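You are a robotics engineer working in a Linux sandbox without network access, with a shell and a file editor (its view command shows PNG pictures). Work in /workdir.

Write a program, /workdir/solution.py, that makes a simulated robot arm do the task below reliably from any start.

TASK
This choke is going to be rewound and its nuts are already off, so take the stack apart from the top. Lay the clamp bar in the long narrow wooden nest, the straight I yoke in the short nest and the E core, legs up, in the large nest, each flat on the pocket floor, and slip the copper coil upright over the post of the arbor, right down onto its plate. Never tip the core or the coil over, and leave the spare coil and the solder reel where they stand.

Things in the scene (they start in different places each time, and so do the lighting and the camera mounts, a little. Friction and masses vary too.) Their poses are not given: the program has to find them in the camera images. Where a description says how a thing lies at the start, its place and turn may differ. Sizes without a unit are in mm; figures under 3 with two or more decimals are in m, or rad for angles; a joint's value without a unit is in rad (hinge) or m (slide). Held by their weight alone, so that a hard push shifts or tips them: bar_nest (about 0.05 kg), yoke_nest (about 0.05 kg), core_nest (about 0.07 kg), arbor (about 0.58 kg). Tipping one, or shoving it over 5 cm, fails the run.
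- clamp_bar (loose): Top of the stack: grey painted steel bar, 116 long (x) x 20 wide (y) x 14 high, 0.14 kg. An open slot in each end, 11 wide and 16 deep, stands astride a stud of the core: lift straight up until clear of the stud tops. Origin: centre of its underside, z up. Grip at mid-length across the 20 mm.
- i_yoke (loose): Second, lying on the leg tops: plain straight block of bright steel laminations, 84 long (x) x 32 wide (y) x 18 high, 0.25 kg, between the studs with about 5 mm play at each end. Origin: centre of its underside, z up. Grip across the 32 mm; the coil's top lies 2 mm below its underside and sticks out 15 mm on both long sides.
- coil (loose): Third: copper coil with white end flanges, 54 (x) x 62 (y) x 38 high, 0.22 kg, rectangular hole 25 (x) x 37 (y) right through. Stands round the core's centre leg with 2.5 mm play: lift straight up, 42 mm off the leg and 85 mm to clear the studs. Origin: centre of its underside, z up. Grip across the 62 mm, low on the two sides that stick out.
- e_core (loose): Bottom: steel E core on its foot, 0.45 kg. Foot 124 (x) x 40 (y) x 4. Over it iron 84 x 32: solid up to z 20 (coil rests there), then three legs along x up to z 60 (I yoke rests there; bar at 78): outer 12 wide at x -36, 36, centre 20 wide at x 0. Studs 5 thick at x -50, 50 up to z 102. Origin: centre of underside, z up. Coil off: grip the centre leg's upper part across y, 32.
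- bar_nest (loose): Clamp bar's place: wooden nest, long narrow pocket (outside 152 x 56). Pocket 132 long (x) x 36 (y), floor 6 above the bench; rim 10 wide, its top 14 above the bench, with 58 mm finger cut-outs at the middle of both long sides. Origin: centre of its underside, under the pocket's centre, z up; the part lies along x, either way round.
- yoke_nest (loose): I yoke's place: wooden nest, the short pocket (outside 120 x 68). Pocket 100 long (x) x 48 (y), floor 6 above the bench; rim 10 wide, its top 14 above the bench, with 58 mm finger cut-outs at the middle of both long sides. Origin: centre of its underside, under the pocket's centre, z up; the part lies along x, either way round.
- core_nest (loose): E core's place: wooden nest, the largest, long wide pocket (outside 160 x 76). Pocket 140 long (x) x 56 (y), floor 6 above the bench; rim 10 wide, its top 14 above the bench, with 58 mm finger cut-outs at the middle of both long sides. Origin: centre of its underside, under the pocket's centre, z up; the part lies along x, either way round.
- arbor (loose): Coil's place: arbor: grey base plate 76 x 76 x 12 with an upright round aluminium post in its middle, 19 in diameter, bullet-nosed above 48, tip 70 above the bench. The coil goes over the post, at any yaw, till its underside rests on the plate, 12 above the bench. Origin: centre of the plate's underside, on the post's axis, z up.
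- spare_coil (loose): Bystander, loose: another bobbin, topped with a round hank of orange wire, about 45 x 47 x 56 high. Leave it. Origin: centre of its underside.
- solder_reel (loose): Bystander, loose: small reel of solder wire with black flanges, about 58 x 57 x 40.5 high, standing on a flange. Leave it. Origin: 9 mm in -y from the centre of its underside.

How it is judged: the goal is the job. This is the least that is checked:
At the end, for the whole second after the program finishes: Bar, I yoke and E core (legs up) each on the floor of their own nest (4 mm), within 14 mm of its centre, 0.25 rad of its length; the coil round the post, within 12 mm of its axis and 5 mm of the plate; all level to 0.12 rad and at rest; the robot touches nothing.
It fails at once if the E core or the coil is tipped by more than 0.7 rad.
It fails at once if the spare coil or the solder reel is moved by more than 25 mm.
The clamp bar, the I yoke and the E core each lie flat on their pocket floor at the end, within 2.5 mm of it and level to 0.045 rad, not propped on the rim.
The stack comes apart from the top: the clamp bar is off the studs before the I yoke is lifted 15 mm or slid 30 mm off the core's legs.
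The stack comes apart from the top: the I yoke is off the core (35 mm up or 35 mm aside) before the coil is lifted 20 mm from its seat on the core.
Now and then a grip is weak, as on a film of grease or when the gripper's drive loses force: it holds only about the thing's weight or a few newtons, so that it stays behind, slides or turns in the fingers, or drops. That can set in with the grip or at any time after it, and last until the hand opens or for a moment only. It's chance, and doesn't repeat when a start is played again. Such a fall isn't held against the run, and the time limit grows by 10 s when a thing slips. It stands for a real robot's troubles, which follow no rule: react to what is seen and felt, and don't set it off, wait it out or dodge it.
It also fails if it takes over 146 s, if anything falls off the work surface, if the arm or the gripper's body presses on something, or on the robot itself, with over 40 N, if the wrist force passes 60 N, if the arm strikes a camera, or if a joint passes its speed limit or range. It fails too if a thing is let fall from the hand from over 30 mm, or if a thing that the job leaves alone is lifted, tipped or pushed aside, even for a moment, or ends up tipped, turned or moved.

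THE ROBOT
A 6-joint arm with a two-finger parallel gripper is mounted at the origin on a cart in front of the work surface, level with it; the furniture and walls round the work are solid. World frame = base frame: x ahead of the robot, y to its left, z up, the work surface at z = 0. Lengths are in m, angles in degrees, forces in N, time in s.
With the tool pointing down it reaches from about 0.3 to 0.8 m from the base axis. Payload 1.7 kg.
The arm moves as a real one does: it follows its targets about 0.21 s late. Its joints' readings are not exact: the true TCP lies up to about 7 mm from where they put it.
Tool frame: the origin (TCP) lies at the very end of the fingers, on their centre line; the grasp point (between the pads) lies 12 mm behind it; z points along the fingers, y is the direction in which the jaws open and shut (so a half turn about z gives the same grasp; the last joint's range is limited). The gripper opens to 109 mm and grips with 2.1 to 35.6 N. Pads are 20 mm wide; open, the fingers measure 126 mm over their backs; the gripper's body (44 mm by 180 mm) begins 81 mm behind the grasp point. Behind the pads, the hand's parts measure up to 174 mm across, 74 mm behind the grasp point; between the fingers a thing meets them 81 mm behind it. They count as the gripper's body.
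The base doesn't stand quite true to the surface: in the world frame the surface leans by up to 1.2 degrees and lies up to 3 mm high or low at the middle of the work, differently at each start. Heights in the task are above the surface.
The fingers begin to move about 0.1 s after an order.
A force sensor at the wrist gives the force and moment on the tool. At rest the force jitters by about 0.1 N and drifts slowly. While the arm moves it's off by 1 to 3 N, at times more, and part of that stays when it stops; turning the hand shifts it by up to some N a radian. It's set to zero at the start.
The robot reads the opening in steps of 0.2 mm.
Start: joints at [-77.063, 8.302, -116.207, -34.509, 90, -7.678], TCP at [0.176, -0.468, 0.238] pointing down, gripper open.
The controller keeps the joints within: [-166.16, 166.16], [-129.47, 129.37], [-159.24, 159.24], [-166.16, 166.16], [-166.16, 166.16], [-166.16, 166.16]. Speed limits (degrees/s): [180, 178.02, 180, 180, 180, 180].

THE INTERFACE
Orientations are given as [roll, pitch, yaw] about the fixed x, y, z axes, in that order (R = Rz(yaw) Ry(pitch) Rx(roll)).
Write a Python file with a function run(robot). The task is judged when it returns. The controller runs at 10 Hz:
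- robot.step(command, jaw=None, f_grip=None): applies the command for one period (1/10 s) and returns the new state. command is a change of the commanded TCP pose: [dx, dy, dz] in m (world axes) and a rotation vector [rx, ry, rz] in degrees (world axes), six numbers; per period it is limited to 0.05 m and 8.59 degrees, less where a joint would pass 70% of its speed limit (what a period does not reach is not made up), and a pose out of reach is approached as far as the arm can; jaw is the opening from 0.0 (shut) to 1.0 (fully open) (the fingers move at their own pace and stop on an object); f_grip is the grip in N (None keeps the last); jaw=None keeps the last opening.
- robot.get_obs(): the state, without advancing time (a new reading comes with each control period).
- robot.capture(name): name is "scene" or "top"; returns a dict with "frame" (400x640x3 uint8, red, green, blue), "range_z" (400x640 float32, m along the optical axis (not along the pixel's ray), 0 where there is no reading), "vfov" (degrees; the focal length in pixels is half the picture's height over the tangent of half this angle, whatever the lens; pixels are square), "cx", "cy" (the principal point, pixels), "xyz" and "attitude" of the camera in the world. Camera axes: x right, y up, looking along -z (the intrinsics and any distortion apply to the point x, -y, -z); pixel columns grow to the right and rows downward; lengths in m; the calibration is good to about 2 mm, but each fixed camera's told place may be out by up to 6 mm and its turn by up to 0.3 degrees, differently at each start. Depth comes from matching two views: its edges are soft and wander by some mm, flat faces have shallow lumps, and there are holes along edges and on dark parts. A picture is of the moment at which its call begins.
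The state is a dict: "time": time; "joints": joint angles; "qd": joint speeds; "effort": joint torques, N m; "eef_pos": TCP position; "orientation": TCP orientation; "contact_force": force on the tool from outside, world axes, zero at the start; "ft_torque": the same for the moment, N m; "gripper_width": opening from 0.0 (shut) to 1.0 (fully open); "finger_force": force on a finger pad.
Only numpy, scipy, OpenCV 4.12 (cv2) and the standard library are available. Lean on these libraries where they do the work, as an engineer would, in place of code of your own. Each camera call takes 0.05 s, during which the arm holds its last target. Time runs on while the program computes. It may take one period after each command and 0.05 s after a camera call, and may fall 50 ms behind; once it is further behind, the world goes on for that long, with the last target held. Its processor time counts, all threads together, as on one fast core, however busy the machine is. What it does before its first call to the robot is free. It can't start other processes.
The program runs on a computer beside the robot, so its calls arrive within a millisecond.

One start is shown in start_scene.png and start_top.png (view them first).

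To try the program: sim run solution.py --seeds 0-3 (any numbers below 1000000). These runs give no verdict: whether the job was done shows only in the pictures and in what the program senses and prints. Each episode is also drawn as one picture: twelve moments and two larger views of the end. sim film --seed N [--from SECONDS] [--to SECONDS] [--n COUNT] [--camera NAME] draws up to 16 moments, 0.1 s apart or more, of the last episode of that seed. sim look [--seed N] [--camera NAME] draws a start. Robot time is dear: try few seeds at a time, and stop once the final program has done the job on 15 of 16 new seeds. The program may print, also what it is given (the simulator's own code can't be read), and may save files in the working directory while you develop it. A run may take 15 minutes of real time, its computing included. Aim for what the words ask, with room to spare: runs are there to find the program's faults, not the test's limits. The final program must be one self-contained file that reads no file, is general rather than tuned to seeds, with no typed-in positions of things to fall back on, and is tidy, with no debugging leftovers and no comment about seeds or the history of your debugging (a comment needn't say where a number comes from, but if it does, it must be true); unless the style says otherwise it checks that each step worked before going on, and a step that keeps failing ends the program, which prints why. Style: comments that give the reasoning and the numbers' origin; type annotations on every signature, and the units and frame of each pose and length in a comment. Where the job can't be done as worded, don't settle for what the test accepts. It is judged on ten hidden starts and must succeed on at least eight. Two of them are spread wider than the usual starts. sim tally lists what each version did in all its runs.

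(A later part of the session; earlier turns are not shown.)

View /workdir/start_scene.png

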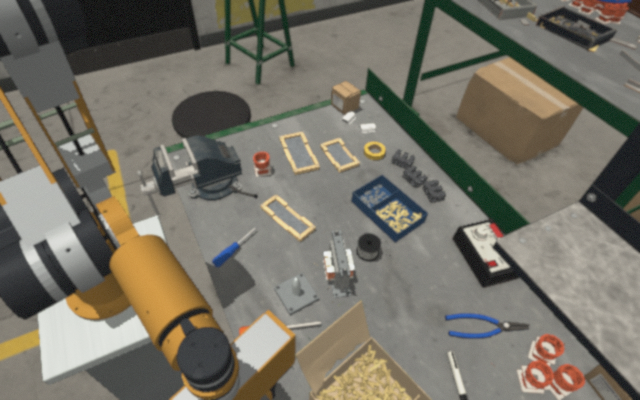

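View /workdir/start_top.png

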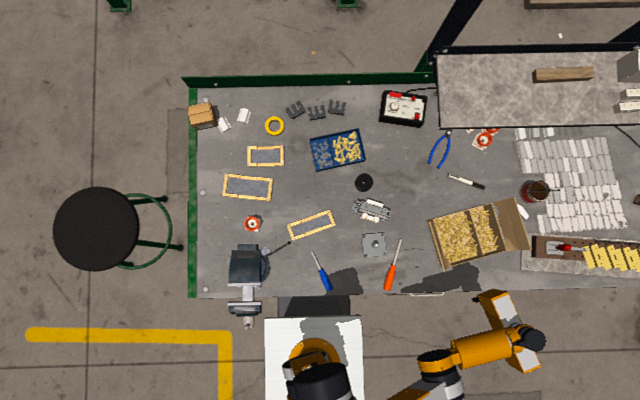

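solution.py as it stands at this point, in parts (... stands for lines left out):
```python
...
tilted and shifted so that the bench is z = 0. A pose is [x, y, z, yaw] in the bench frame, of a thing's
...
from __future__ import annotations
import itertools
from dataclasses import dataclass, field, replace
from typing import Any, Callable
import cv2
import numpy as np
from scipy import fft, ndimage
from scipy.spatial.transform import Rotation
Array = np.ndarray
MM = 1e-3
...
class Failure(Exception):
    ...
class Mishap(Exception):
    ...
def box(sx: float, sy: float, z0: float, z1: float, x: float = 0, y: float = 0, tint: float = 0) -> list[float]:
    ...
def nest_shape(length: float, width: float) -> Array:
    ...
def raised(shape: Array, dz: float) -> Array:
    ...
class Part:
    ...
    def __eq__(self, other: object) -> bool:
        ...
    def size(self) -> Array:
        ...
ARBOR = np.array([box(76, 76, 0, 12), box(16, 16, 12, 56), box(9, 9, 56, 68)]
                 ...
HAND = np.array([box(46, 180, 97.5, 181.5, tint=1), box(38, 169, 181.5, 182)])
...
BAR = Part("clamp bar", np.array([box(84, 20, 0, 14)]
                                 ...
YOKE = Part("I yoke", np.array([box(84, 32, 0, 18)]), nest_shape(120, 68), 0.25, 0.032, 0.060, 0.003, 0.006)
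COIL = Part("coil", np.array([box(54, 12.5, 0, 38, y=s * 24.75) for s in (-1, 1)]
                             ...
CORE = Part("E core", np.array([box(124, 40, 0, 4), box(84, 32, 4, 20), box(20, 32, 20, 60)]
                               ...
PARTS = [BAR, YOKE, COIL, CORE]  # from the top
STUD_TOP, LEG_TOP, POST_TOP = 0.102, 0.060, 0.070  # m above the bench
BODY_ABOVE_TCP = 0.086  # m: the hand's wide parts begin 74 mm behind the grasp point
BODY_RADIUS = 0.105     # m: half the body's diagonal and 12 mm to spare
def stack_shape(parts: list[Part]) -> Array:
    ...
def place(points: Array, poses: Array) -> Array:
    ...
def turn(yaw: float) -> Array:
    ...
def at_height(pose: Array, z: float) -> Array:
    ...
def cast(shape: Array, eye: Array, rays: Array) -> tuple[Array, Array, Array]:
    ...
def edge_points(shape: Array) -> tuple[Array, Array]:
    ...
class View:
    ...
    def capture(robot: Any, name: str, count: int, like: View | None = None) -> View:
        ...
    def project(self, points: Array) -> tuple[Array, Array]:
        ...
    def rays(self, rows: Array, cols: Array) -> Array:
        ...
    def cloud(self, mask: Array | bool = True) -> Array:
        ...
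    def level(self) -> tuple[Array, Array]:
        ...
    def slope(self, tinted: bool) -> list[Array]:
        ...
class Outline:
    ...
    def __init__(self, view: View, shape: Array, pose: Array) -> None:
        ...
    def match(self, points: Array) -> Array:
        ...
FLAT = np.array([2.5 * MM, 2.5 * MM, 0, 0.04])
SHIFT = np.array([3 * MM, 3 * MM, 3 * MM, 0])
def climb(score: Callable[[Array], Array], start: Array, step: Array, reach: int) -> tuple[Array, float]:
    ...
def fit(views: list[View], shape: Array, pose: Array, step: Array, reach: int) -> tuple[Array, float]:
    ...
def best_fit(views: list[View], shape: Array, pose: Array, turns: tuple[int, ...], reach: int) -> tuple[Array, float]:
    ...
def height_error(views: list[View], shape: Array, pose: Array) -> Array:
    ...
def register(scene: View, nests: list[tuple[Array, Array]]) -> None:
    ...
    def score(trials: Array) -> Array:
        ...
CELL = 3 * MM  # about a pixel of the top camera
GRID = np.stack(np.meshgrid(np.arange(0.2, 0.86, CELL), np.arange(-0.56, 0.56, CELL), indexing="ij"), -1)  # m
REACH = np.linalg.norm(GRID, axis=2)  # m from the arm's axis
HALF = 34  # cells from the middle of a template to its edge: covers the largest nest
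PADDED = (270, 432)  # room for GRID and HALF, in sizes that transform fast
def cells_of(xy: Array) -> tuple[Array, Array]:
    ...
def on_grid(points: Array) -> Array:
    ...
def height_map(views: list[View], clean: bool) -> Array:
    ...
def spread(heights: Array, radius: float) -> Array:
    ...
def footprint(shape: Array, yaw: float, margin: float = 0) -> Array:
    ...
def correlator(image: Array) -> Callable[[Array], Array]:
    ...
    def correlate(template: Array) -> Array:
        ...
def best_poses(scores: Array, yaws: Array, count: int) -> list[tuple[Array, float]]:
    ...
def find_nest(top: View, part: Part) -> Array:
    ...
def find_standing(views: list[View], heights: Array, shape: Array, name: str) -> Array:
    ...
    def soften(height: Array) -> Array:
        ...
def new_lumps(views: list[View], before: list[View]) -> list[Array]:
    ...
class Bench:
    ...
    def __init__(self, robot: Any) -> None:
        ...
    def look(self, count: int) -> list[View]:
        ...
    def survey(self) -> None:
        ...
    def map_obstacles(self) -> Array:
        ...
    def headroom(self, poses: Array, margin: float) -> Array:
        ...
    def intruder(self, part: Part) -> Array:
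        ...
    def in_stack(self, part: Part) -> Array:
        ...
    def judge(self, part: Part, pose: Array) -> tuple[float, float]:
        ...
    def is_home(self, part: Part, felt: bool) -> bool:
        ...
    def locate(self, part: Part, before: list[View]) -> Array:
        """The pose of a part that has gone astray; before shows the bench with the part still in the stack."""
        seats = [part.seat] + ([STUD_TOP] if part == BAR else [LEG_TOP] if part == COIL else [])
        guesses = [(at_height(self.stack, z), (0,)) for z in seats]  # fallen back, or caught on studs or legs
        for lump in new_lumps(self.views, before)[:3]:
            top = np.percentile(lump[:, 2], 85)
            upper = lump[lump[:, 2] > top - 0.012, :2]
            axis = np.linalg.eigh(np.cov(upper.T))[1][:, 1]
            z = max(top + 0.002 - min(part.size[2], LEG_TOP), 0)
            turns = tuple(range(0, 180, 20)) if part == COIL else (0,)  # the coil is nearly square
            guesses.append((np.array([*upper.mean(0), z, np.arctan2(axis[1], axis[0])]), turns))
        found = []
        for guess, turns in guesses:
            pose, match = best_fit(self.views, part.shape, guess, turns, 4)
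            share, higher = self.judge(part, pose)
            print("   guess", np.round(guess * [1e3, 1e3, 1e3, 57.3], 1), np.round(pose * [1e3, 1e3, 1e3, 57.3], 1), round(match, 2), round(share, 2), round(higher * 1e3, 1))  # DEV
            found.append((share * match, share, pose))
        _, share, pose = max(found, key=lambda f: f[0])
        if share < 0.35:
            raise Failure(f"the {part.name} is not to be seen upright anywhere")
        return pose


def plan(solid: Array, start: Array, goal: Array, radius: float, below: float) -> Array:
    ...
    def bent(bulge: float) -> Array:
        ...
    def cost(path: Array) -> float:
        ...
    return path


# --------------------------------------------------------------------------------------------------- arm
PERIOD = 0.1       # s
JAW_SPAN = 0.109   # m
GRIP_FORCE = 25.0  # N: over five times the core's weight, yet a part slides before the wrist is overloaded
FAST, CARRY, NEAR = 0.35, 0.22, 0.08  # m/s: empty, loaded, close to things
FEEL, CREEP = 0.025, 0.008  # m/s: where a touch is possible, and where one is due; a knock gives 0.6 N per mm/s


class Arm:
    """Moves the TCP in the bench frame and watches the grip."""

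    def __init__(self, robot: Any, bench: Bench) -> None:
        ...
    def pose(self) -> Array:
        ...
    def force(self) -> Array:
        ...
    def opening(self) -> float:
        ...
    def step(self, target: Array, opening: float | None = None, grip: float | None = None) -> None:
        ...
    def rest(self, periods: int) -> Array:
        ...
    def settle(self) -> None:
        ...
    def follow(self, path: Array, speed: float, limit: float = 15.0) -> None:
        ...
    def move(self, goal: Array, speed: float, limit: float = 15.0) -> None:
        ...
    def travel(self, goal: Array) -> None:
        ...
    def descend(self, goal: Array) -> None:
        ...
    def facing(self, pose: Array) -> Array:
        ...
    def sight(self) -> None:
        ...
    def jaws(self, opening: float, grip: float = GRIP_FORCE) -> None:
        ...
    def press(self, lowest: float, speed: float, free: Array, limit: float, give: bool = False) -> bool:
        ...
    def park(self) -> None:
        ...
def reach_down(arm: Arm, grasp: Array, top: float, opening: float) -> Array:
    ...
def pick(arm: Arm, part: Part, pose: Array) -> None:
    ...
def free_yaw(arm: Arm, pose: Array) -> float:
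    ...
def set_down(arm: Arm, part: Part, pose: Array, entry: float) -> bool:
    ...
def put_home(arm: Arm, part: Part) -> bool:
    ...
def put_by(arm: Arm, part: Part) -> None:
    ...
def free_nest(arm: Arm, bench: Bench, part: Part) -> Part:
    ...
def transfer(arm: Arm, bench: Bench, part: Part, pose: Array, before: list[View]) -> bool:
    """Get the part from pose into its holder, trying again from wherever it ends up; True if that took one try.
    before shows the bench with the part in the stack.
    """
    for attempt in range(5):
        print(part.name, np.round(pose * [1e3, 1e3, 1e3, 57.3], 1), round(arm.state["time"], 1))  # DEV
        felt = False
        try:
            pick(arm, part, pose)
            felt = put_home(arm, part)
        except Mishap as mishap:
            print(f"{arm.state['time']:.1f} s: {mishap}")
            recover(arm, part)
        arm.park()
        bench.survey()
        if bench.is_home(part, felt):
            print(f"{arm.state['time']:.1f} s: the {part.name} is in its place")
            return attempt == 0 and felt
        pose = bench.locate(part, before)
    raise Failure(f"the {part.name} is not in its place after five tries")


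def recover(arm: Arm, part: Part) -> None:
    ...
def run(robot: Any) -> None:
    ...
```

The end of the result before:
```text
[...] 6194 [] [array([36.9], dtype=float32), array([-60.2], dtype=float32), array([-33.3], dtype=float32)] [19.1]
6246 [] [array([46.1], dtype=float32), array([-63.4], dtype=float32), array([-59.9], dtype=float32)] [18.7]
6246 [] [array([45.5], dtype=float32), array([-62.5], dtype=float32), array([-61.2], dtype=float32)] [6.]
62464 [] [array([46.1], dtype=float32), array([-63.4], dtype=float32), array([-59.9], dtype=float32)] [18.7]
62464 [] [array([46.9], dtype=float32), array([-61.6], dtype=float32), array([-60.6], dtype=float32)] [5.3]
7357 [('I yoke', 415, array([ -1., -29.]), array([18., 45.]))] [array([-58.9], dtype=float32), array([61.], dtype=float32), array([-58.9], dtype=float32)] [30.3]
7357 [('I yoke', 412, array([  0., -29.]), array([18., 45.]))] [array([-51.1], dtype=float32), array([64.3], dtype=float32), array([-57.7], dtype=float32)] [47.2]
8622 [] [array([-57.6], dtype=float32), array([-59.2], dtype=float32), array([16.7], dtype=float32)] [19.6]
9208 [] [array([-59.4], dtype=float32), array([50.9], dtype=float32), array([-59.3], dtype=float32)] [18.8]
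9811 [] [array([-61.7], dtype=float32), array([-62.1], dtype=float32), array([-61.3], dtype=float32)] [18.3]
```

```bash
cd /workdir; rm -rf d/r????; cat solution.py wrap.txt > dev.py; sim run dev.py --seeds 3,8,22,34
```

```text
seed 3: ran (100.88 s, 3.98 s of it while the program computed)
  peaks (forces smoothed over 0.04 s; joint_speed as a share of its limit): {'wrist_N': 8.84, 'joint_speed': 0.51}
  printed:
       stack [ 528.9 -251.5    0.    37.2] 0.39
    clamp bar [ 528.9 -251.5   78.    37.2] 2.3
       sight [ 528. -252.  138. -143.] [ 0.4 -5.8  1.3  0. ] 0.5
       grip 19.7 25.0 [ 0.3 -0.1  0.4] [ 0.  -0.1  3.1]
       weight 1.59 1.37
       sight [ 476.  -67.   54. -103.] [ 0.2 -6.   1.1  0. ] 0.42
       down [ 0.6 -0.2 -0.2 -0. ] [-1.  -0.1  6.1]
       home [ 1.2  0.6  6.  -2.1] 0.26 0.98 -1.8
       play [6.8 4.7]
    20.2 s: the clamp bar is in its place
       intruder 291 [-14.  -4.] [ 7. 45.] 0.015499999999999962 [0. 0. 0. 0.]
    20.2 s: something lies in the nest of the I yoke; sliding the nest clear
       sight [ 392. -250.  137.  -89.] [ 0.4 -5.8  2.3  0. ] 0.48
       intruder 172 [-14.  17.] [ 2. 45.] -0.005500000000000057 [21.15625 -0.5      0.      22.5    ]
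       stack [ 529.7 -251.5    0.    36.9] 0.41
    I yoke [ 529.7 -251.5   60.    36.9] 32.0
       sight [ 529. -252.  137. -143.] [ 0.6 -5.8  1.1  0. ] 0.49
       grip 31.7 25.0 [ 0.1 -0.1 -0.4] [-0.  -0.1  9.5]
       weight 2.44 2.45
       sight [ 420. -292.  167.  -88.] [ 0.2 -5.6  1.9  0. ] 0.5
       down [ 0.8 -0.8  0.2  0.1] [-2.6  1.9  9.9]
       home [ 1.7 -0.8  6.   0.9] 0.39 0.95 -1.2
       play [6.9 5.7]
    50.7 s: the I yoke is in its place
       stack [ 530.2 -251.7    0.    36.7] 0.43
    coil [ 530.2 -251.7   20.    36.7] 50.7
       sight [ 529. -252.  138. -143.] [ 0.6 -5.8  0.9  0. ] 0.5
       grip 62.0 25.0 [ 0.3 -0.   0.2] [ 0.  -0.1  7.1]
       weight 2.66 2.16
       sight [ 561.  295.  112. -113.] [ 1.3 -6.2 -1.7  0. ] 0.44
       down [1.2 0.5 0.7 0.1] [-1.8 -0.8  9.1]
       home [ 0.9  0.2 12.  53.7] 0.57 0.59 -4.0
    77.0 s: the coil is in its place
       stack [ 529.8 -251.5    0.    36.7] 0.36
    E core [ 529.8 -251.5    0.    36.7] 77.0
       sight [ 529. -252.  137. -143.] [ 0.8 -6.2  1.3  0. ] 0.48
       grip 31.9 25.0 [ 0.7  0.1 -0.2] [ 0.  -0.1 32.1]
       weight 4.71 4.41
       sight [603. 144.  81. -87.] [ 0.8 -6.7 -0.6  0. ] 0.36
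       down [ 0.6  0.1  0.5 -0.2] [-4.3 -0.8 13.2]
       home [-2.2  1.3  6.   0.1] 0.35 0.59 -3.3
       play [6.6 5.7]
    98.9 s: the E core is in its place
    All four parts are in their places.
    tag 58600
seed 8: ran (146.04 s, 3.14 s of it while the program computed)
  peaks (forces smoothed over 0.04 s; joint_speed as a share of its limit): {'wrist_N': 14.28, 'joint_speed': 0.4}
  printed:
       stack [ 550.9 -287.2    0.   128.1] 0.38
    clamp bar [ 550.9 -287.2   78.   128.1] 1.6
       sight [ 551. -288.  138.  -52.] [-1.9 -2.6  4.1  0. ] 0.51
       grip 19.7 25.0 [0.6 0.4 0.3] [ 0.3 -0.1  3.5]
       weight 1.82 1.37
       sight [680. 104.  52. -95.] [-1.9 -5.4  5.8  0. ] 0.35
       down [ 1.4 -0.3  3.  -0.1] [-2.5  0.3  8.5]
       home [-0.2 -2.2  6.   0.1] 0.33 0.98 -1.9
       play [5.8 7.8]
    22.4 s: the clamp bar is in its place
       intruder 414 [  0. -29.] [18. 45.] 0.04049999999999998 [0. 0. 0. 0.]
    22.4 s: something lies in the nest of the I yoke; sliding the nest clear
       sight [ 371. -255.  138.  -99.] [-0.9 -2.1  6.6  0. ] 0.49
       intruder 185 [ 1. 16.] [12. 45.] -0.004500000000000056 [42.9375     -7.59375     0.         19.71975512]
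       stack [ 551.2 -287.     0.   128.3] 0.4
    I yoke [ 551.2 -287.    60.   128.3] 34.6
       sight [ 551. -288.  164.  -52.] [-1.7 -3.   3.9  0. ] 0.5
       grip 31.5 25.0 [-0.2 -0.  -0.5] [ 0.2 -0.3 10. ]
       weight 2.65 2.45
       sight [ 413. -303.  204.  -97.] [-0.7 -2.8  5.8  0. ] 0.51
       down [ 0.2 -0.6 12.3  0.1] [-1.   1.   6.5]
       home [-0.5 -2.3  6.  -0.1] 0.3 0.71 4.8
       guess [ 551.2 -287.    60.   128.3] [ 551.  -283.3   60.   130. ] 0.34 0.0 -22.2
       guess [ 411.  -294.5   14.8   82.9] [ 406.8 -307.    14.8   82.9] 0.28 0.7 -3.8
    I yoke [ 406.8 -307.    14.8   82.9] 52.9
       sight [ 406. -308.  196.  -97.] [-0.9 -2.3  6.   0. ] 0.49
       grip 16.9 21.8 [-3.5  1.5 11.7] [ 0.5 -1.  10.7]
    61.3 s: the fingers stopped at 17 mm, which is not the I yoke
       home [ 5.2 -4.   6.  -2.1] 0.28 0.66 5.0
       guess [ 551.2 -287.    60.   128.3] [ 551.  -283.3   60.   130. ] 0.34 0.0 -22.4
       guess [ 407.2 -294.9   16.1   79.1] [ 412.3 -306.2   16.1   81.8] 0.28 0.62 -5.0
    I yoke [ 412.3 -306.2   16.1   81.8] 64.9
       sight [ 412. -307.  196.  -98.] [-0.9 -2.3  6.   0. ] 0.49
       grip 0.4 0.0 [-0.   0.1 -0.2] [-0.1 -0.4  9.8]
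    73.4 s: the fingers stopped at 0 mm, which is not the I yoke
       home [ 6.6 -3.2  6.   1. ] 0.31 0.91 0.4
       play [5.4 0.2]
       guess [ 551.2 -287.    60.   128.3] [ 551.  -283.3   60.   130. ] 0.34 0.0 -23.0
       guess [ 418.4 -296.4   10.1   84.2] [ 417.4 -307.5   10.1   83.4] 0.3 0.75 -3.8
    I yoke [ 417.4 -307.5   10.1   83.4] 77.2
       sight [ 417. -308.  197.  -97.] [-0.9 -2.3  5.8  0. ] 0.5
       grip 30.7 25.0 [-0.  -0.2 -2.1] [-0.2 -0.2  9.8]
       weight 3.01 2.45
       sight [ 417. -305.  206.  -98.] [-1.1 -2.4  6.   0. ] 0.49
       down [ 0.5 -0.9  4.4 -0.2] [-2.   1.5  8.7]
       home [ 1.8 -0.3  6.  -0.1] 0.36 0.89 0.1
       play [7.9 6.1]
    97.9 s: the I yoke is in its place
       stack [ 551.5 -287.3    0.   128.4] 0.4
    coil [ 551.5 -287.3   20.   128.4] 97.9
       sight [ 551. -288.  138.  -52.] [-1.9 -2.6  4.3  0. ] 0.5
       grip 62.0 25.0 [-0.1  0.2  0.1] [-0.  -0.4  7.3]
       weight 2.08 2.16
       sight [509. 336. 112. -52.] [ 0.4 -6.9  6.9  0. ] 0.4
       down [ 0.4 -0.3  2.9 -0. ] [-2.  -1.1 10.6]
       home [-0.5 -0.3 12.  42.9] 0.52 0.62 -2.8
    124.7 s: the coil is in its place
       stack [ 550.4 -287.5    0.   128.4] 0.38
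    E core [ 550.4 -287.5    0.   128.4] 124.7
       sight [ 550. -288.  169.  -52.] [-1.5 -3.   3.8  0. ] 0.52
       grip 31.9 25.0 [-0.1  0.3  0. ] [ 0.  -0.6 32.5]
       weight 5.6 4.41
       sight [ 433. -113.  121.  -79.] [-0.4 -3.2  6.9  0. ] 0.48
       down [ 0.9 -0.7  2.9  0. ] [-3.4  0.9 11.2]
       home [-2.2 -2.7  6.   0.1] 0.32 0.65 -1.2
       play [5.7 5.2]
    144.2 s: the E core is in its place
       home [-0.2 -2.3  6.   0.1] 0.33 0.98 -1.6
       play [5.6 7.8]
       home [ 1.8 -0.3  6.   0. ] 0.36 0.9 0.7
       play [8.  6.2]
       home [-0.5 -0.3 12.  42.9] 0.52 0.61 -3.2
    All four parts are in their places.
    tag 73576
seed 22: ran (92.67 s, 3.17 s of it while the program computed)
  peaks (forces smoothed over 0.04 s; joint_speed as a share of its limit): {'wrist_N': 7.65, 'joint_speed': 0.38}
  printed:
       stack [ 592.5 -328.8    0.   138.7] 0.38
    clamp bar [ 592.5 -328.8   78.   138.7] 1.7
       sight [ 592. -330.  145.  -41.] [-3.4 -4.3  1.1  0. ] 0.51
       grip 19.7 25.0 [ 0.1 -0.2 -0.1] [ 0.3 -0.1  3.4]
       weight 1.69 1.37
       sight [466. 257. 102. -77.] [-0.4 -5.1  4.1  0. ] 0.39
       down [1.  0.1 2.2 0. ] [-2.2 -0.8  9. ]
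       home [ 1.1 -0.2  6.   0. ] 0.37 0.93 -2.3
       play [7.6 7. ]
    24.9 s: the clamp bar is in its place
       stack [ 593.2 -328.5    0.   138.6] 0.39
    I yoke [ 593.2 -328.5   60.   138.6] 24.9
       sight [ 593. -328.  138.  -41.] [-3.  -4.3  0.4  0. ] 0.51
       grip 31.9 25.0 [-0.  -0.3 -0.1] [ 0.3 -0.2  3.5]
       weight 2.97 2.45
       sight [ 436.    7.   52. -106.] [-1.1 -3.6  3.2  0. ] 0.35
       down [ 0.9 -0.4  1.9  0.2] [-2.6  0.3  9.7]
       home [-0.9 -2.3  6.   0. ] 0.41 0.98 -1.2
       play [5.5 7.8]
    46.4 s: the I yoke is in its place
       stack [ 592.8 -328.2    0.   138.6] 0.4
    coil [ 592.8 -328.2   20.   138.6] 46.4
       sight [ 592. -329.  146.  -41.] [-3.2 -4.3  1.3  0. ] 0.51
       grip 62.0 25.0 [ 0.  -0.1 -0.2] [-0.1 -0.2  7.2]
       weight 2.8 2.16
       sight [ 445. -237.  113.  -41.] [-2.4 -3.6  0.4  0. ] 0.54
       down [ 1.1 -1.  -1.6  0.1] [-1.6  1.2 10.4]
       home [ -0.5  -2.3  12.  128.3] 0.53 0.64 -3.7
    67.8 s: the coil is in its place
       stack [ 593.  -328.4    0.   138.6] 0.38
    E core [ 593.  -328.4    0.   138.6] 67.8
       sight [ 593. -329.  146.  -41.] [-3.2 -4.5  0.9  0. ] 0.5
       grip 31.9 25.0 [-0.1  0.5  0.1] [ 0.  -0.5 32.4]
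       weight 5.54 4.41
       sight [599. 181.  81. -84.] [-0.4 -5.4  2.8  0. ] 0.37
       down [ 0.7 -0.3  1.4 -0. ] [-0.4 -2.2  8.8]
       home [-1.1 -2.3  6.   0.1] 0.32 0.6 -3.7
       play [5.7 6.5]
    90.9 s: the E core is in its place
    All four parts are in their places.
    tag 61948
seed 34: ran (91.23 s, 2.43 s of it while the program computed)
  peaks (forces smoothed over 0.04 s; joint_speed as a share of its limit): {'wrist_N': 10.44, 'joint_speed': 0.36}
  printed:
       stack [ 588.4 -180.9    0.    86.9] 0.38
    clamp bar [ 588.4 -180.9   78.    86.9] 1.5
       sight [ 588. -182.  138.  -93.] [-3.8 -7.1 -1.5  0. ] 0.43
       grip 19.7 25.0 [ 0.1 -0.1 -0.1] [ 0.2 -0.5  3.9]
       weight 2.16 1.37
       sight [ 430. -171.   82.  -75.] [-4.1 -6.9 -1.3  0. ] 0.48
       down [ 0.8 -0.9  0.7 -0. ] [-1.5  0.8  8.2]
       home [-1.6  0.2  6.   0. ] 0.34 0.98 -1.5
       play [7.4 6.5]
    20.1 s: the clamp bar is in its place
       stack [ 588.1 -181.5    0.    87.6] 0.37
    I yoke [ 588.1 -181.5   60.    87.6] 20.1
       sight [ 588. -182.  138.  -92.] [-3.9 -7.3 -1.1  0. ] 0.43
       grip 31.9 24.9 [-0.2 -0.5  0.8] [ 0.2 -0.3  3.9]
       weight 2.09 2.45
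       sight [443. 224. 111. -83.] [-2.6 -7.3 -1.9  0. ] 0.39
       down [1.8 0.3 7.1 0.1] [ 4.4 -0.6  9.8]
       home [ 0.8 -1.4  6.  -0.3] 0.35 0.98 -0.4
       play [6.4 7.2]
    43.0 s: the I yoke is in its place
       stack [ 588.3 -181.     0.    87.1] 0.39
    coil [ 588.3 -181.    20.    87.1] 43.0
       sight [ 588. -182.  138.  -93.] [-4.5 -7.5 -0.8  0. ] 0.42
       grip 62.0 25.0 [ 0.1 -0.2  0.1] [-0.3  0.   7.5]
       weight 2.11 2.16
       sight [443.  49. 113. -93.] [-2.6 -6.9 -1.5  0. ] 0.39
       down [ 1.6 -0.6 -0.2 -0.1] [-2.4  0.  13.2]
       home [ -0.2  -0.8  12.  157.4] 0.53 0.74 -2.4
    66.8 s: the coil is in its place
       stack [ 588.6 -181.     0.    87.4] 0.34
    E core [ 588.6 -181.     0.    87.4] 66.8
       sight [ 588. -182.  138.  -93.] [-4.1 -7.5 -0.9  0. ] 0.44
       grip 31.9 25.0 [-0.  -0.3  0.9] [ 0.  -0.4 32.8]
       weight 5.76 4.41
       sight [608. 176.  82. -84.] [-3.2 -7.7 -2.3  0. ] 0.32
       down [ 0.6 -0.1  0.3  0. ] [-2.3 -0.4 10.5]
       home [-0.5 -0.5  6.   1. ] 0.34 0.65 -1.3
       play [7.2 6.4]
    89.4 s: the E core is in its place
       home [-1.4 -0.2  6.   0. ] 0.34 0.98 -1.6
       play [7.8 6.6]
       home [ 0.6 -1.4  6.   0. ] 0.35 0.95 -1.0
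       play [6.5 7.5]
       home [  0.   -0.9  12.  156.6] 0.53 0.74 -2.7
    All four parts are in their places.
    tag 92083
seed 3 drawn, picture: /workdir/pics/film_35_3.png
seed 8 drawn, picture: /workdir/pics/film_35_8.png
seed 22 drawn, picture: /workdir/pics/film_35_22.png
seed 34 drawn, picture: /workdir/pics/film_35_34.png
4 run
```

```bash
cd /workdir; python3 - <<'E'
exec(open('ed.py').read())
rep("FAST, CARRY, NEAR = 0.35, 0.22, 0.08","FAST, CARRY, NEAR = 0.45, 0.26, 0.08")
rep('''            found.append((share * match, share, pose))
''','''            found.append((share * match, share, pose))
''')
rep('''            z = max(top + 0.002 - min(part.size[2], LEG_TOP), 0)''','''            z = max(top - min(part.size[2], LEG_TOP), 0)''')
rep('''        pose = bench.locate(part, before)
    raise''','''        pose = bench.locate(part, before)
        part = replace(part, grip=PARTS[PARTS.index(part)].grip)  # it may lie aslant: grip it as deep as can be
    raise''')
save()
E
cat > inj.txt <<'E'


_run0 = run
def run(robot):
    class J:
        def __init__(s): s.n=0; s.t0=None; s.jaw=1; s.open=0; s.rng=None; s.plan=None; s.last=None
        def get_obs(s): return robot.get_obs()
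        def capture(s,n):
            c=robot.capture(n)
            if s.rng is None:
                s.rng=np.random.default_rng(int(abs(c['xyz'][0])*1e7)+SALT); k=s.rng.choice(4,2,replace=False)
                s.plan={PARTS[i].name:s.rng.uniform(1.2,5.5) for i in k}; print('PLAN',s.plan)
            return c
        def step(s,c,jaw=None,f_grip=None):
            import sys
            held=sys._getframe(1).f_locals['self'].held
            if held is None: s.t0=None
            elif s.t0 is None: s.t0=s.t
            if held and held.name in s.plan and s.t-s.t0>s.plan[held.name]:
                del s.plan[held.name]; s.open=3; print('INJECT',held.name,round(s.t,1),np.round(s.p*1e3)); jaw=(held.width+.002)/.109
            elif s.open:
                s.open-=1
                if not s.open: jaw=0.0
            o=robot.step(c,jaw=jaw,f_grip=f_grip); s.t=o['time']; s.p=o['eef_pos']; return o
    _run0(J())
SALT=0
E
cat solution.py inj.txt wrap.txt > dev.py; sim run dev.py --seeds 13,17,23,25 | grep -vE "sight|weight|  stack"
```

```text
seed 13: ran (2.59 s, 0.99 s of it while the program computed)
  peaks (forces smoothed over 0.04 s; joint_speed as a share of its limit): {'wrist_N': 0.08, 'joint_speed': 0.0}
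  printed:
    PLAN {'I yoke': 4.686817339180925, 'coil': 5.465808079143576}
    Traceback (most recent call last):
      File "/workdir/dev.py", line 992, in run
        try: _run(w)
             ~~~~^^^
      File "/workdir/dev.py", line 977, in run
        _run0(J())
        ~~~~~^^^^^
      File "/workdir/dev.py", line 939, in run
        arm = Arm(robot, bench)
      File "/workdir/dev.py", line 614, in __init__
        self.state = robot.step(np.zeros(6))
                     ~~~~~~~~~~^^^^^^^^^^^^^
      File "/workdir/dev.py", line 968, in step
        held=sys._getframe(1).f_locals['self'].held
             ^^^^^^^^^^^^^^^^^^^^^^^^^^^^^^^^^^^^^^
    AttributeError: 'Arm' object has no attribute 'held'
    tag 86229
seed 17: ran (2.68 s, 1.07 s of it while the program computed)
  peaks (forces smoothed over 0.04 s; joint_speed as a share of its limit): {'wrist_N': 0.09, 'joint_speed': 0.0}
  printed:
    PLAN {'coil': 2.019205233119795, 'I yoke': 2.621313580008127}
    Traceback (most recent call last):
      File "/workdir/dev.py", line 992, in run
        try: _run(w)
             ~~~~^^^
      File "/workdir/dev.py", line 977, in run
        _run0(J())
        ~~~~~^^^^^
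      File "/workdir/dev.py", line 939, in run
        arm = Arm(robot, bench)
      File "/workdir/dev.py", line 614, in __init__
        self.state = robot.step(np.zeros(6))
                     ~~~~~~~~~~^^^^^^^^^^^^^
      File "/workdir/dev.py", line 968, in step
        held=sys._getframe(1).f_locals['self'].held
             ^^^^^^^^^^^^^^^^^^^^^^^^^^^^^^^^^^^^^^
    AttributeError: 'Arm' object has no attribute 'held'
    tag 33258
seed 23: ran (2.67 s, 1.07 s of it while the program computed)
  peaks (forces smoothed over 0.04 s; joint_speed as a share of its limit): {'wrist_N': 0.02, 'joint_speed': 0.0}
  printed:
    PLAN {'coil': 2.0589783713335374, 'I yoke': 3.156188153243899}
    Traceback (most recent call last):
      File "/workdir/dev.py", line 992, in run
        try: _run(w)
             ~~~~^^^
      File "/workdir/dev.py", line 977, in run
        _run0(J())
        ~~~~~^^^^^
      File "/workdir/dev.py", line 939, in run
        arm = Arm(robot, bench)
      File "/workdir/dev.py", line 614, in __init__
        self.state = robot.step(np.zeros(6))
                     ~~~~~~~~~~^^^^^^^^^^^^^
      File "/workdir/dev.py", line 968, in step
        held=sys._getframe(1).f_locals['self'].held
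             ^^^^^^^^^^^^^^^^^^^^^^^^^^^^^^^^^^^^^^
    AttributeError: 'Arm' object has no attribute 'held'
    tag 57724
seed 25: ran (2.76 s, 1.16 s of it while the program computed)
  peaks (forces smoothed over 0.04 s; joint_speed as a share of its limit): {'wrist_N': 0.09, 'joint_speed': 0.0}
  printed:
    PLAN {'clamp bar': 2.5373891900373295, 'E core': 2.817264780896317}
    Traceback (most recent call last):
      File "/workdir/dev.py", line 992, in run
        try: _run(w)
             ~~~~^^^
      File "/workdir/dev.py", line 977, in run
        _run0(J())
        ~~~~~^^^^^
      File "/workdir/dev.py", line 939, in run
        arm = Arm(robot, bench)
      File "/workdir/dev.py", line 614, in __init__
        self.state = robot.step(np.zeros(6))
                     ~~~~~~~~~~^^^^^^^^^^^^^
      File "/workdir/dev.py", line 968, in step
        held=sys._getframe(1).f_locals['self'].held
             ^^^^^^^^^^^^^^^^^^^^^^^^^^^^^^^^^^^^^^
    AttributeError: 'Arm' object has no attribute 'held'
    tag 55877
4 run
```

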